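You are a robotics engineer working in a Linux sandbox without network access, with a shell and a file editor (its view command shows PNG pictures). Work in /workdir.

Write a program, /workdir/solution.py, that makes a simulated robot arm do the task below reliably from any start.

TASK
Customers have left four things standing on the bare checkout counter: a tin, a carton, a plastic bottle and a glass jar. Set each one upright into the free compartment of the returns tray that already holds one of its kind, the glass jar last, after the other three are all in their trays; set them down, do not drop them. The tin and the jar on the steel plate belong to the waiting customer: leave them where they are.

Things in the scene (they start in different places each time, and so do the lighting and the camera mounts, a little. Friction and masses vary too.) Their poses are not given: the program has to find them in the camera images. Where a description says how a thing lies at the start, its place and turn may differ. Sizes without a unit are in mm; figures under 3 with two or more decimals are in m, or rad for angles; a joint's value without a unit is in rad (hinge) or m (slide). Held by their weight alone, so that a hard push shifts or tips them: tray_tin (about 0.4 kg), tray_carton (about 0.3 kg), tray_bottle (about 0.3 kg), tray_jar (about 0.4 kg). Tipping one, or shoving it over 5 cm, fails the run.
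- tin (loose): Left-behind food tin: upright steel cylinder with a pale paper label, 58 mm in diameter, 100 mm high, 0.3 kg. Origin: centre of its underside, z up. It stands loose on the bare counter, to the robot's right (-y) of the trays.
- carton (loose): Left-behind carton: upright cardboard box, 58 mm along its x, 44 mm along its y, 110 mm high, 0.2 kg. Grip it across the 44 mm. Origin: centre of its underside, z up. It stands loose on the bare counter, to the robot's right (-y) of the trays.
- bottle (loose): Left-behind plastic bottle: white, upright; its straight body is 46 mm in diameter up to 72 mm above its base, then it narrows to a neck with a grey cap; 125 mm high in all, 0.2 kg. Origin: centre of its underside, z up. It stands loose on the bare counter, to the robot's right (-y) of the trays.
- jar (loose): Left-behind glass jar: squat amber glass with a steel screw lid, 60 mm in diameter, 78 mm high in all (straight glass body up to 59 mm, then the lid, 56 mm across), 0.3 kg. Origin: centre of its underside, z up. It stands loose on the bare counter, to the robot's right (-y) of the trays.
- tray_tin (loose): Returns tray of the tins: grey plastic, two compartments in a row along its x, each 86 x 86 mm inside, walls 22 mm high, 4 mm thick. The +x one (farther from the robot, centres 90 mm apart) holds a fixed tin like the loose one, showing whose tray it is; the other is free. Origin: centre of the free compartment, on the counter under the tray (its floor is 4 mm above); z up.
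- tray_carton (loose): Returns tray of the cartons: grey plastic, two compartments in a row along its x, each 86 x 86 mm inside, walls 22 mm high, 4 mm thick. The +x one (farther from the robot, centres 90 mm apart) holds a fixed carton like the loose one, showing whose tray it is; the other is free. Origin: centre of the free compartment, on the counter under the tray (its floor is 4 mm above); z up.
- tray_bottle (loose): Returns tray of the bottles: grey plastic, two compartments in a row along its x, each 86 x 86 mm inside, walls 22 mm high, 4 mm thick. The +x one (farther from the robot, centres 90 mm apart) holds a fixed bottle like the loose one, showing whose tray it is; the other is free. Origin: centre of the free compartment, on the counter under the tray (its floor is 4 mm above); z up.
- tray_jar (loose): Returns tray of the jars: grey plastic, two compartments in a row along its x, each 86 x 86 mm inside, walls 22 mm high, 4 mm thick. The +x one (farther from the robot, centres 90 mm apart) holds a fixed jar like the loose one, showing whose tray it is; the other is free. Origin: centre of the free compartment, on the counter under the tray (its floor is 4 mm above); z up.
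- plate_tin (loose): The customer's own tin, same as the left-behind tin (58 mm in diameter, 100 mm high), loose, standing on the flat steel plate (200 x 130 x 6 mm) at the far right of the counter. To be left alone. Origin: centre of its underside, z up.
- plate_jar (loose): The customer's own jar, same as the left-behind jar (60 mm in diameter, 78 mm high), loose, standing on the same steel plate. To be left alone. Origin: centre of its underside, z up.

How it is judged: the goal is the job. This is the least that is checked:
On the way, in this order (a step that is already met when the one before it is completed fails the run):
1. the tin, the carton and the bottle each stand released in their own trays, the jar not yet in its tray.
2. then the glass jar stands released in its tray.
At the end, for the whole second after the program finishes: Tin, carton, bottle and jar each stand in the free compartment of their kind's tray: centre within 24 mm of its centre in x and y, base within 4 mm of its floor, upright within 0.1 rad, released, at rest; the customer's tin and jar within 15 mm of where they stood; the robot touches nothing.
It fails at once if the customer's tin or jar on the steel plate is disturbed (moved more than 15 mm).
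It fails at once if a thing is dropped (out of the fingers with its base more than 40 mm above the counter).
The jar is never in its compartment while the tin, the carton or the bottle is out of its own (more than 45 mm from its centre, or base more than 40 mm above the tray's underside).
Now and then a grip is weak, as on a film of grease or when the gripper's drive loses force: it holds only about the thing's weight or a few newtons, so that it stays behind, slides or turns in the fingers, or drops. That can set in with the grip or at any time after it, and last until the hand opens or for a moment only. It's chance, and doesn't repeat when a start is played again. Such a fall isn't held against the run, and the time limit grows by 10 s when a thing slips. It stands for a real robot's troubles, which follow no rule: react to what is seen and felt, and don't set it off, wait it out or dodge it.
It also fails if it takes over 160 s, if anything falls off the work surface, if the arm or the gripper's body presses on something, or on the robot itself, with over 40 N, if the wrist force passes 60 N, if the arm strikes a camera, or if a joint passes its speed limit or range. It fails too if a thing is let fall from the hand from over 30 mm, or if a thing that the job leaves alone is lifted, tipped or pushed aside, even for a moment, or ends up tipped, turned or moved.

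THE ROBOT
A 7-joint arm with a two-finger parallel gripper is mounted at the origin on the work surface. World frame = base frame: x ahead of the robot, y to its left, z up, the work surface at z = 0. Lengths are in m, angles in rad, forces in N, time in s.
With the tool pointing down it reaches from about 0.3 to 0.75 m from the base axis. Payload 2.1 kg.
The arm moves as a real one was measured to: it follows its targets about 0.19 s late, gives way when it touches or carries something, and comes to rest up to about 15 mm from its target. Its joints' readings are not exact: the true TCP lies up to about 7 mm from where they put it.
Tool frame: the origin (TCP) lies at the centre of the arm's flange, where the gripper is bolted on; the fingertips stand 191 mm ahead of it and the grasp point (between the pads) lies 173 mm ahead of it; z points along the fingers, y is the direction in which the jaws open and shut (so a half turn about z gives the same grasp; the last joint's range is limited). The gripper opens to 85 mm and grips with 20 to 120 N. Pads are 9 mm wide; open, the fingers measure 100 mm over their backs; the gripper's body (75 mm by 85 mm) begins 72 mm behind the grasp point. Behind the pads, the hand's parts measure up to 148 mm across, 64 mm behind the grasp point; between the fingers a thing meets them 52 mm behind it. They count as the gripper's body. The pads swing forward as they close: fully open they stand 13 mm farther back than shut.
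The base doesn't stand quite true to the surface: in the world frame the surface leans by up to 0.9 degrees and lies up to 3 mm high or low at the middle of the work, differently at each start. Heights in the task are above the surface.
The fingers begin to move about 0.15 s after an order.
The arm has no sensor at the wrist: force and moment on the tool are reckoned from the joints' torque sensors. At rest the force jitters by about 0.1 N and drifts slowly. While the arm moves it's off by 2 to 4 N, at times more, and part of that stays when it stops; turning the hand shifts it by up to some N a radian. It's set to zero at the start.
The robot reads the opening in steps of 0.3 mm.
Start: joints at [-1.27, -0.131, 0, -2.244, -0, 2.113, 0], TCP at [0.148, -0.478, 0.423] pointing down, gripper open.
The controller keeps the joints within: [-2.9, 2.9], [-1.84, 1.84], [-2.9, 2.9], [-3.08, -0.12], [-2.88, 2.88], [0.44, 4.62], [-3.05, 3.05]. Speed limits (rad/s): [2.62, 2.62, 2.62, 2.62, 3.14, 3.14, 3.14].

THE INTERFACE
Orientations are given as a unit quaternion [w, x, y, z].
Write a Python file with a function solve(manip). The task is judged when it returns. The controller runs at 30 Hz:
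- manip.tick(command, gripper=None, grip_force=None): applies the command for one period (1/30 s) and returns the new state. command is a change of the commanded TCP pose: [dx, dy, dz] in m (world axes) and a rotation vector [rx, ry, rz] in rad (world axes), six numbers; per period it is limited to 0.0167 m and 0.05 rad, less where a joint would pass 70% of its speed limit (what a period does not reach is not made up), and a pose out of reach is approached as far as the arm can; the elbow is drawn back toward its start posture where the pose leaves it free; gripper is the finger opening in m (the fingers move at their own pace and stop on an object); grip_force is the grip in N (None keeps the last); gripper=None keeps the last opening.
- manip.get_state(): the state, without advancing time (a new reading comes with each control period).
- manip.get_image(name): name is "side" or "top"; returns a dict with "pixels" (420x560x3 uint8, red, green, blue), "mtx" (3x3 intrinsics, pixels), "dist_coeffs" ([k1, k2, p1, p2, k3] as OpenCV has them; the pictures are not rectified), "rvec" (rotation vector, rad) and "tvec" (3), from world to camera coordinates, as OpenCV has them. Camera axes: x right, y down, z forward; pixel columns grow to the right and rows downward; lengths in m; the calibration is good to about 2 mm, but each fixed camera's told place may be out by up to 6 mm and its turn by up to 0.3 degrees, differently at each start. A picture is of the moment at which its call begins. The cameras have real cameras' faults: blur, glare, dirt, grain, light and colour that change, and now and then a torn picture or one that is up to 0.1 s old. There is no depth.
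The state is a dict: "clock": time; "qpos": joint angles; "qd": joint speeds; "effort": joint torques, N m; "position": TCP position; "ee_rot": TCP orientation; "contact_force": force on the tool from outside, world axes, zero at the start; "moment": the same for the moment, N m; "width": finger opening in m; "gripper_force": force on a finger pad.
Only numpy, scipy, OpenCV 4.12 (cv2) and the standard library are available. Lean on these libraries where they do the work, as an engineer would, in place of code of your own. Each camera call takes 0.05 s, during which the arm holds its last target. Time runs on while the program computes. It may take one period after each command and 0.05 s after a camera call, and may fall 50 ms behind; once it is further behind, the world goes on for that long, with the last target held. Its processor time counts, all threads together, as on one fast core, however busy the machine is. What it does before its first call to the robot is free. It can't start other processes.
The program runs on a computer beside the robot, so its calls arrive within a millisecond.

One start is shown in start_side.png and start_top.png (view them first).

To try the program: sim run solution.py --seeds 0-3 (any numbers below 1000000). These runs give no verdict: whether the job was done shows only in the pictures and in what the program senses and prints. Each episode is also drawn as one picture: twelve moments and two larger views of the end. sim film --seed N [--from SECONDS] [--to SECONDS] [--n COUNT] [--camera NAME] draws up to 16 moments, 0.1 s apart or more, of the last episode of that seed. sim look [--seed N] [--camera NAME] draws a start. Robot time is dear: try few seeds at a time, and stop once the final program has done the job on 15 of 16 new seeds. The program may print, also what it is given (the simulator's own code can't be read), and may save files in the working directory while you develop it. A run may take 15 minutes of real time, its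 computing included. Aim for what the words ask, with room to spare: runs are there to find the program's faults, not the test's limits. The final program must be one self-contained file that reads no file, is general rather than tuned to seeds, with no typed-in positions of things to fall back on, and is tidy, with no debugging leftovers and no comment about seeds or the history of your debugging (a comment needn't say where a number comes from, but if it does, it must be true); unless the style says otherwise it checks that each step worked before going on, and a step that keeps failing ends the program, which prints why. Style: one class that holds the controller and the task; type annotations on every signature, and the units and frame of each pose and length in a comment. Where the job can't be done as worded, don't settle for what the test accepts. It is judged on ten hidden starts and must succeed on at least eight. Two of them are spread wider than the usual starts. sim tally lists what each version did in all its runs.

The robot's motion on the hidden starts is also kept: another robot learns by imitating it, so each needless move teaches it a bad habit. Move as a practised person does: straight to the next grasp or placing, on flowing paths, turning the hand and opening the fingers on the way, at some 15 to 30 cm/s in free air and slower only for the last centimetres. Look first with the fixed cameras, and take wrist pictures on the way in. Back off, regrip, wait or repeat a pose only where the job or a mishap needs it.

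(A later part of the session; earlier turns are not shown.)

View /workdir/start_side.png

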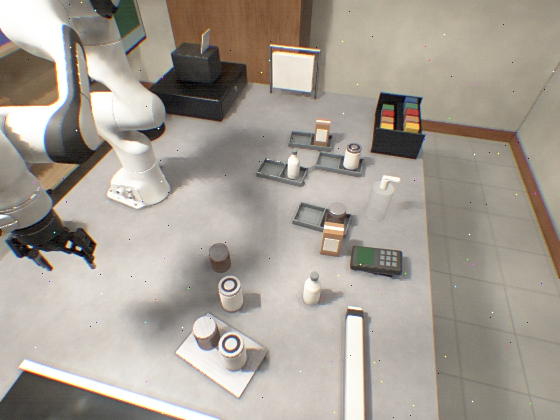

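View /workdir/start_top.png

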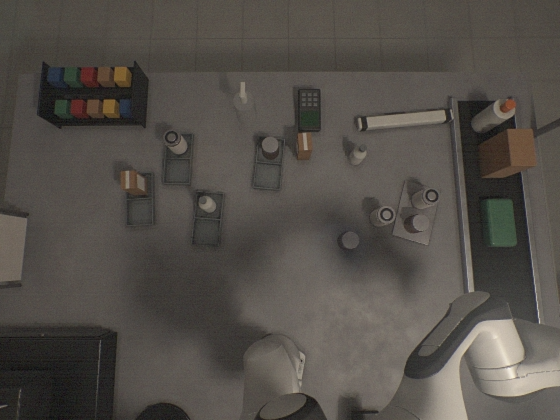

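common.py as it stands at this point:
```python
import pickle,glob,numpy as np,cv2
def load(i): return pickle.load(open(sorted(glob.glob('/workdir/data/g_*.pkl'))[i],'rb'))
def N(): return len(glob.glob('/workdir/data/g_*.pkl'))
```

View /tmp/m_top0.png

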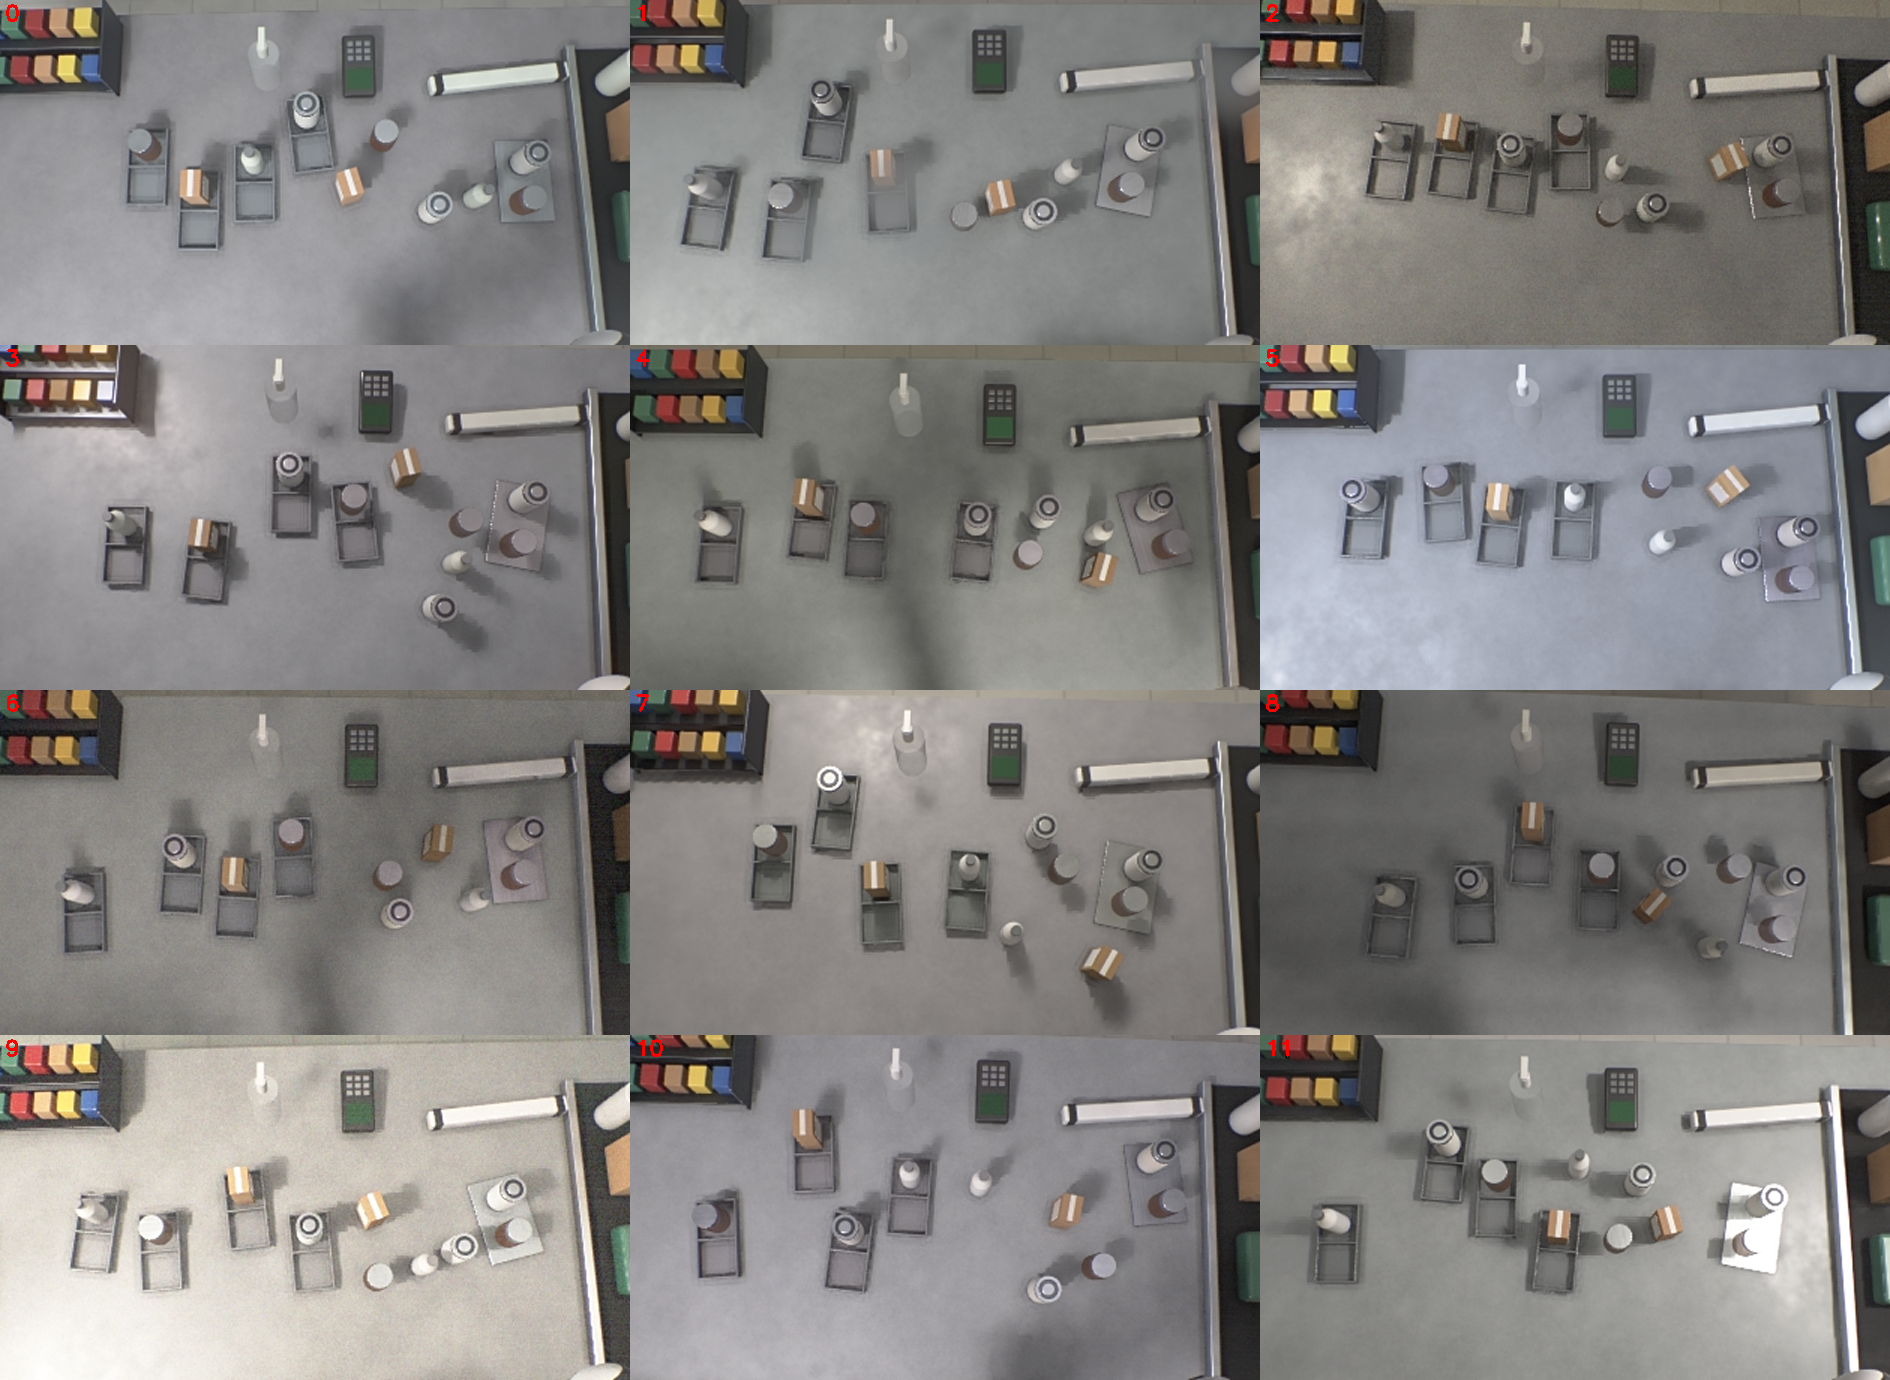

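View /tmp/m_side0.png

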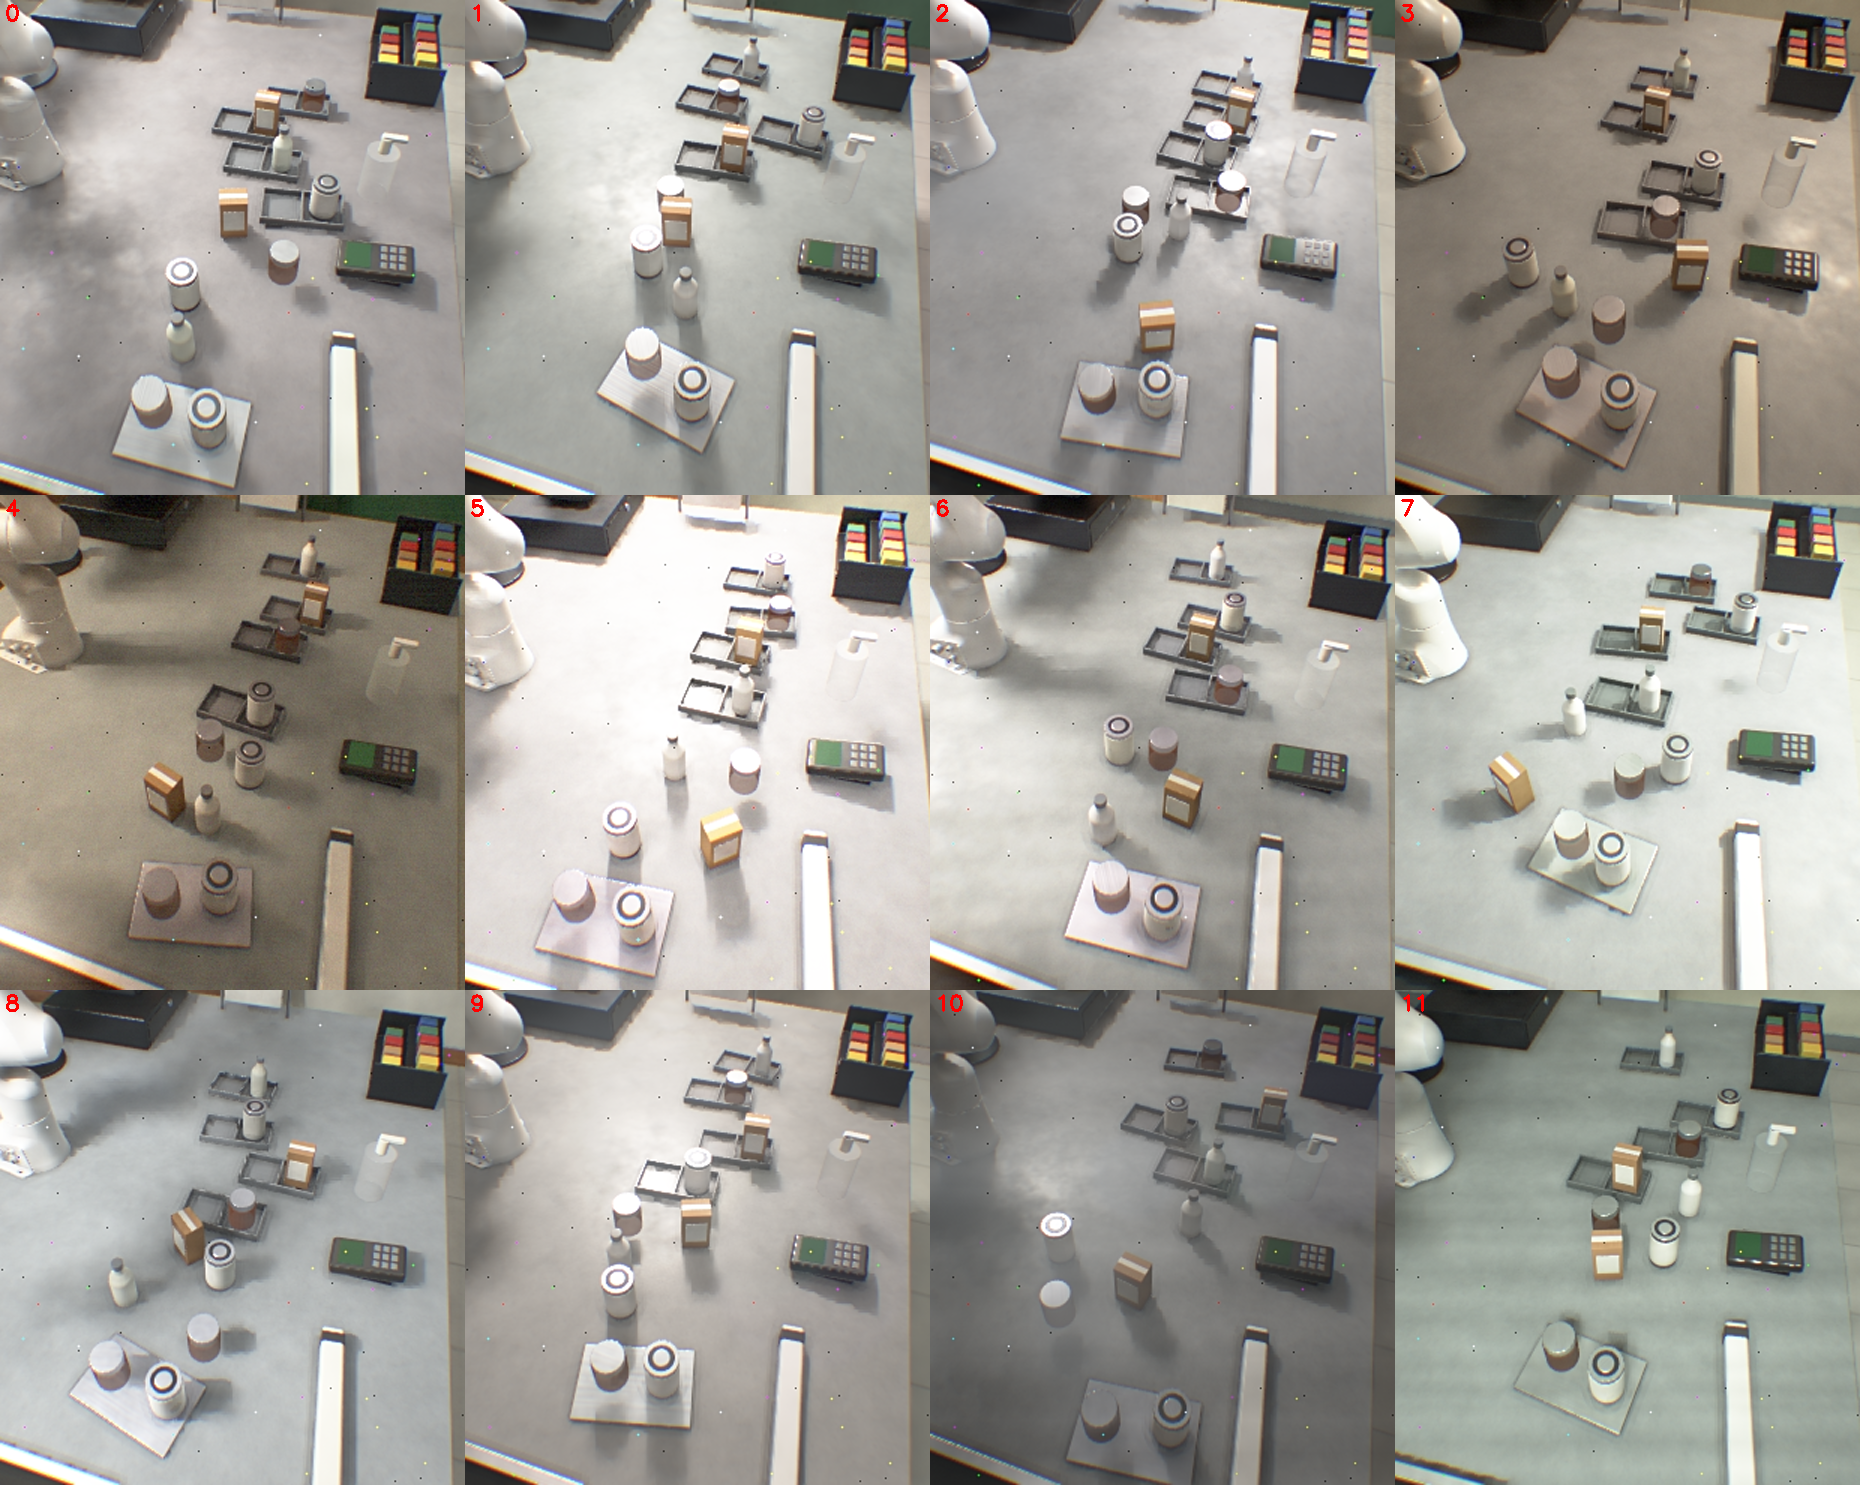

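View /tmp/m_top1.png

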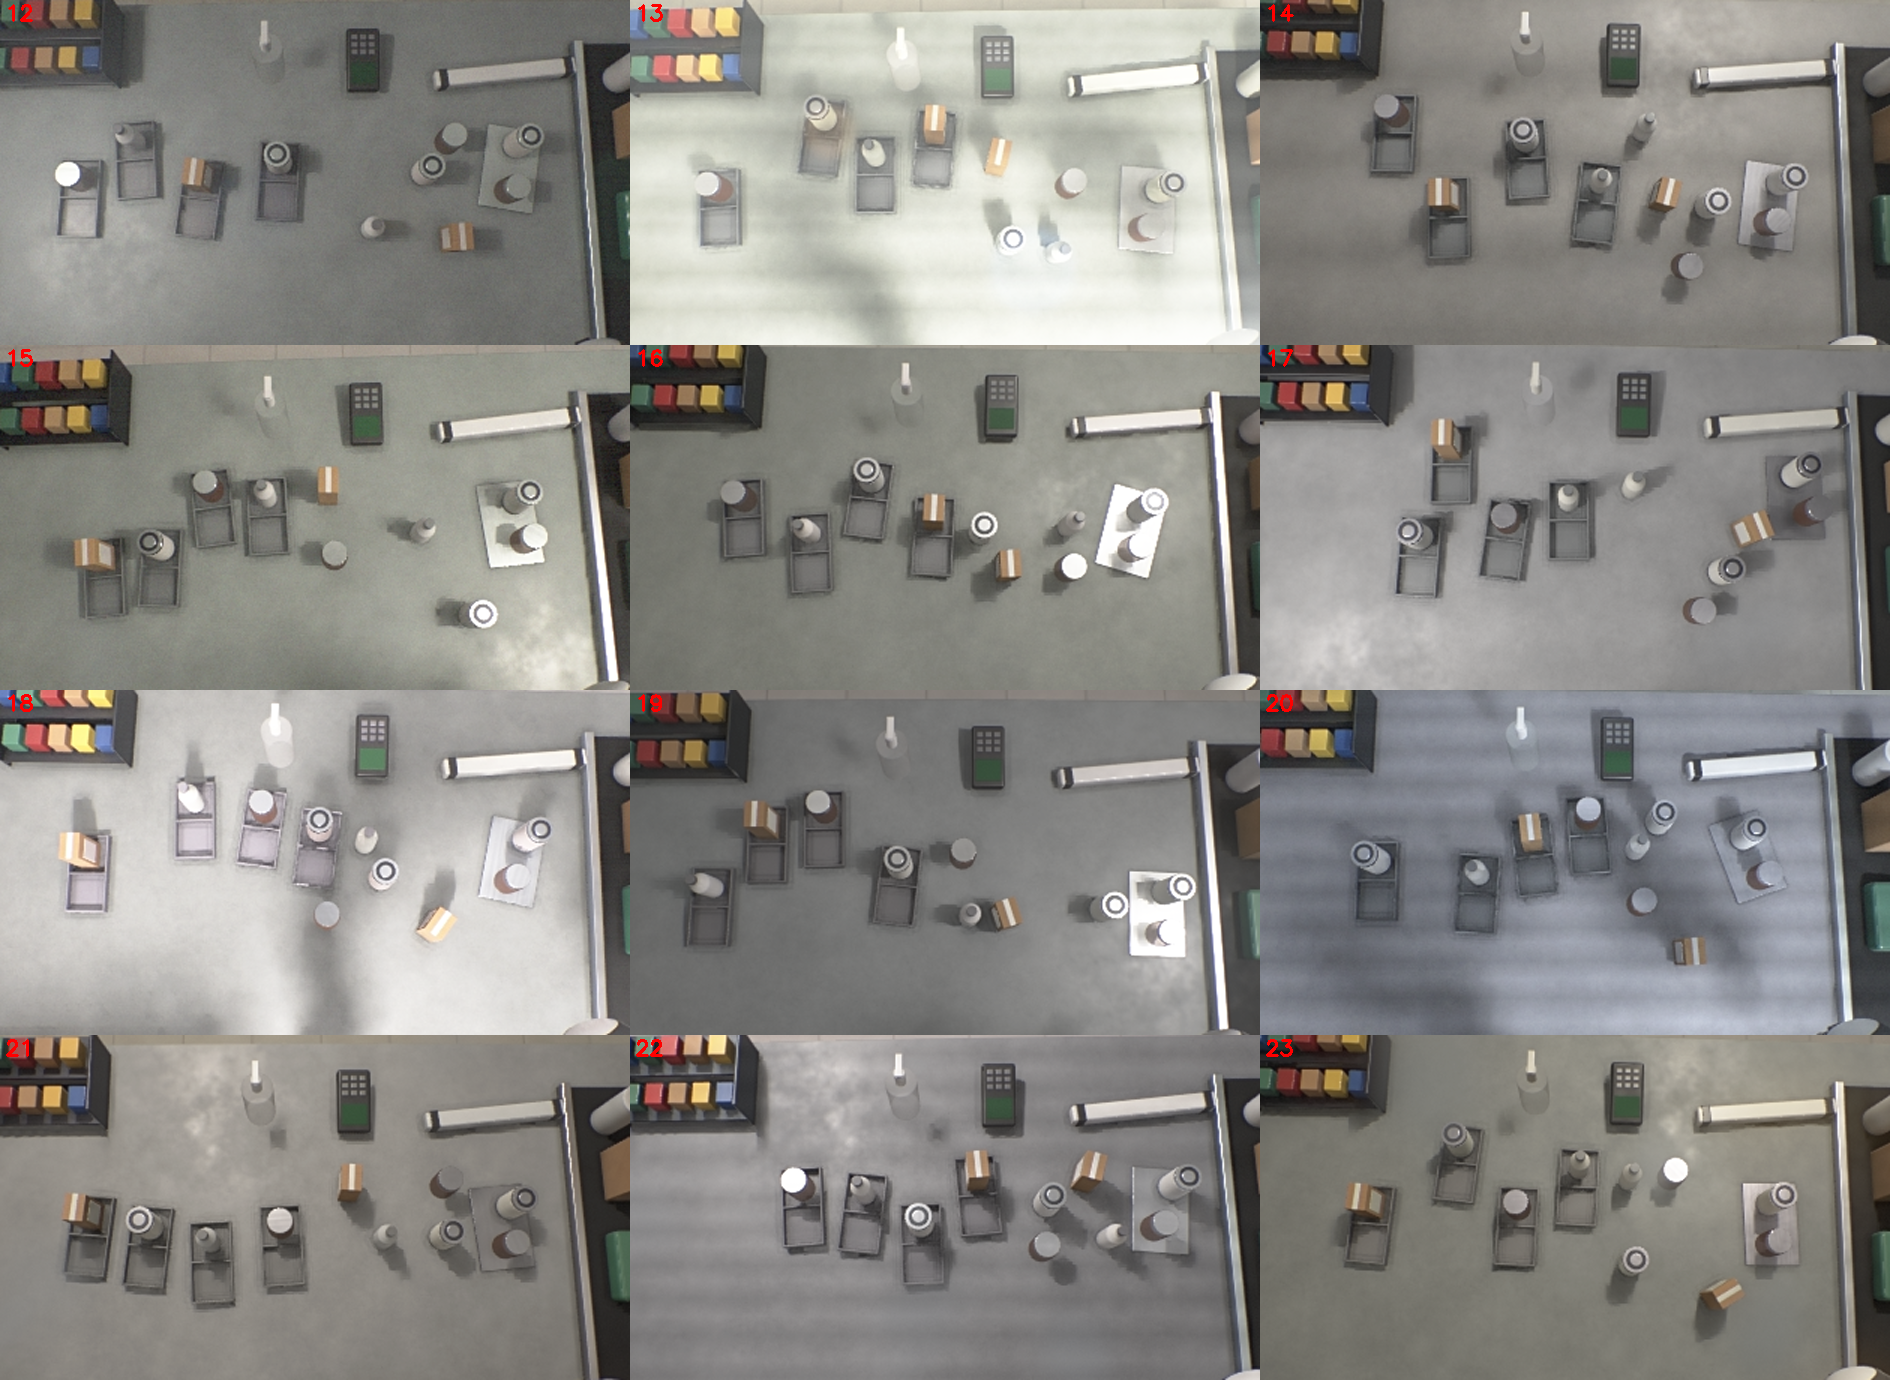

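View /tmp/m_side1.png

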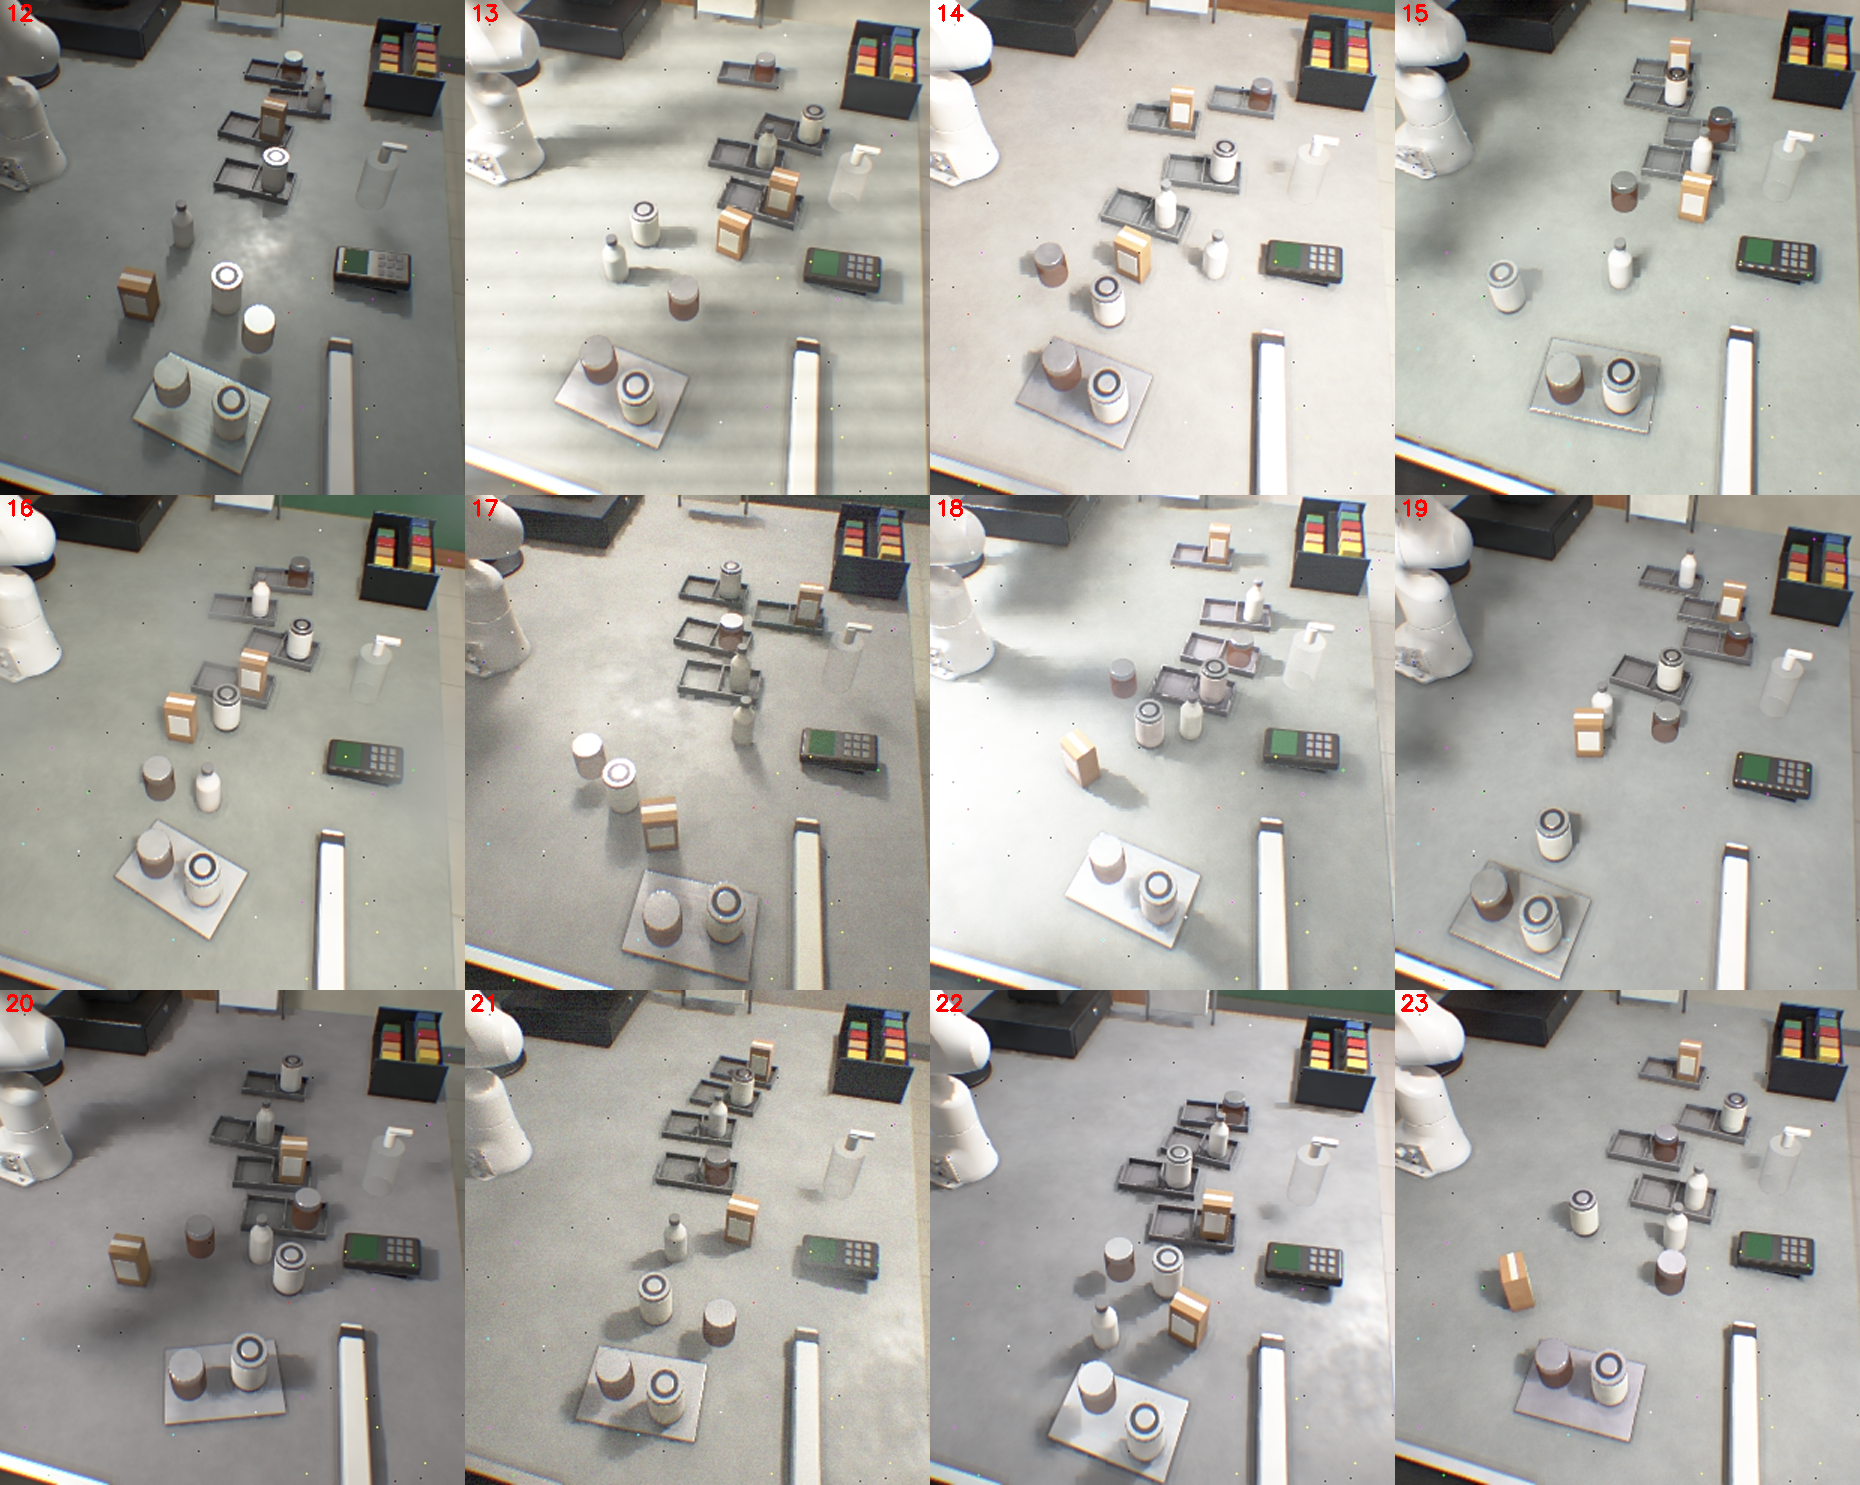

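```bash
cd /workdir; cat > probe.py <<'E'
import numpy as np, pickle
from scipy.spatial.transform import Rotation as R
def solve(manip):
    s=manip.get_state(); p=s['position'].copy(); q=s['ee_rot']; r=R.from_quat(q,scalar_first=True)
    log=[]; pics=[]
    def go(P,yaw,T,hold=1.0,g=None):
        nonlocal p,r
        P=np.array(P); r1=R.from_euler('z',yaw)*R.from_euler('x',np.pi); p0=p.copy(); r0=r; rv=(r1*r0.inv()).as_rotvec()
        n=int(T*30)
        for i in range(1,n+1+int(hold*30)):
            u=min(1,i/n); u=u**3*(10-15*u+6*u*u)
            pn=p0+(P-p0)*u; rn=R.from_rotvec(rv*u)*r0
            s=manip.tick(np.r_[pn-p,(rn*r.inv()).as_rotvec()],gripper=g); p=pn; r=rn
            log.append((s,p.copy(),r.as_quat()))
        print(np.round((s['position']-p)*1000,1),np.round((R.from_quat(s['ee_rot'],scalar_first=True)*r.inv()).as_rotvec(),3),np.round(s['contact_force'],1),np.round(s['qpos'],2),s['width'])
        pics.append((s,[manip.get_image('side') for _ in range(3)],[manip.get_image('top') for _ in range(3)]))
    go([.52,-.45,.62],-1.57,2.5)
    go([.52,-.45,.62],0,2)
    go([.52,-.45,.62],-.8,1.2,g=.046)
    go([.45,-.25,.40],-1.57,2,g=.085)
    go([.45,-.25,.36],0,2)
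    go([.5,.3,.40],0,2.5)
    go([.5,.3,.36],0,1)
    go([.55,-.1,.40],0,2)
    pickle.dump((log,pics),open('probe.pkl','wb'))
E
sim run probe.py --seeds 0
python3 -c "
from common import *
import matplotlib
" 
python3 -c "
from common import *
ims=[]
for i,c,b in [(23,'side',(230,205)),(16,'side',(220,255)),(8,'side',(190,230)),(0,'side',(220,290)),(10,'top',(370,140)),(0,'top',(200,130))]:
    a=np.mean([f['pixels'] for f in load(i)[c]],0).astype(np.uint8)[...,::-1]
    ims.append(cv2.resize(a[b[1]:b[1]+105,b[0]:b[0]+105],None,fx=6,fy=6,interpolation=cv2.INTER_CUBIC))
cv2.imwrite('/tmp/z.png',np.vstack([np.hstack(ims[:3]),np.hstack(ims[3:])]))
log,pics=pickle.load(open('probe.pkl','rb'))
ims=[]
for s,S,T in pics[:6]:
    a=np.median([f['pixels'] for f in S],0).astype(np.uint8)[...,::-1]
    u=cv2.projectPoints((s['position']-[0,0,.13])[None],S[0]['rvec'],S[0]['tvec'],S[0]['mtx'],None)[0].ravel()
    ims.append(cv2.resize(cv2.getRectSubPix(a,(150,150),tuple(u)),None,fx=4,fy=4,interpolation=cv2.INTER_CUBIC))
cv2.imwrite('/tmp/z2.png',np.vstack([np.hstack(ims[:3]),np.hstack(ims[3:])]))
"
```

View /tmp/z.png

View /tmp/z2.png

```text
seed 0: ran (26.9 s)
  peaks (forces smoothed over 0.04 s; joint_speed as a share of its limit): {'wrist_N': 2.08, 'joint_speed': 0.55}
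  printed:
    [ 0.3 -0.2 -0.8] [-0.016 -0.002  0.005] [ 0.4  0.4 -0.4] [-0.76  0.63  0.11 -0.67 -0.08  1.3   0.87] 0.08534599999999999
    [ 1.3  0.3 -1.1] [-0.015 -0.003 -0.012] [-5.8 -1.4 -0.6] [-0.76  0.63  0.11 -0.66 -0.08  1.3  -0.68] 0.08534599999999999
    [ 0.5 -0.9 -1.1] [-0.016 -0.002  0.014] [-3.2  0.  -0.2] [-0.71  0.63 -0.01 -0.66 -0.01  1.3   0.07] 0.045869999999999994
    [ 6.  -4.1 -2. ] [0.003 0.021 0.016] [ 2.2  0.  -0.7] [-0.55 -0.04  0.04 -2.2  -0.01  2.14  1.05] 0.08506799999999999
    [ 2.6 -0.1  2.7] [ 0.001  0.014 -0.011] [-6.4 -2.8  0.1] [-0.52 -0.01  0.01 -2.26 -0.01  2.24 -0.49] 0.08506799999999999
    [ 0.1 -2.1 -2.4] [ 0.013 -0.014  0.006] [-5.3 -1.9 -0.2] [ 0.27  0.13  0.28 -2.   -0.04  2.15  0.56] 0.08506799999999999
    [ 3.  -0.4  0.4] [-0.013  0.008  0.005] [-6.1 -1.3 -0.2] [ 0.41  0.19  0.14 -2.01 -0.04  2.19  0.56] 0.08506799999999999
    [-1.3  1.6 -1.6] [-0.018 -0.018 -0.006] [-7.3 -1.6 -0.3] [-0.03  0.06 -0.15 -2.09 -0.01  2.17 -0.17] 0.08506799999999999
seed 0 drawn, picture: /workdir/pics/film_25_0.png
1 run
Traceback (most recent call last):
  File "<string>", line 3, in <module>
    import matplotlib
ModuleNotFoundError: No module named 'matplotlib'
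```

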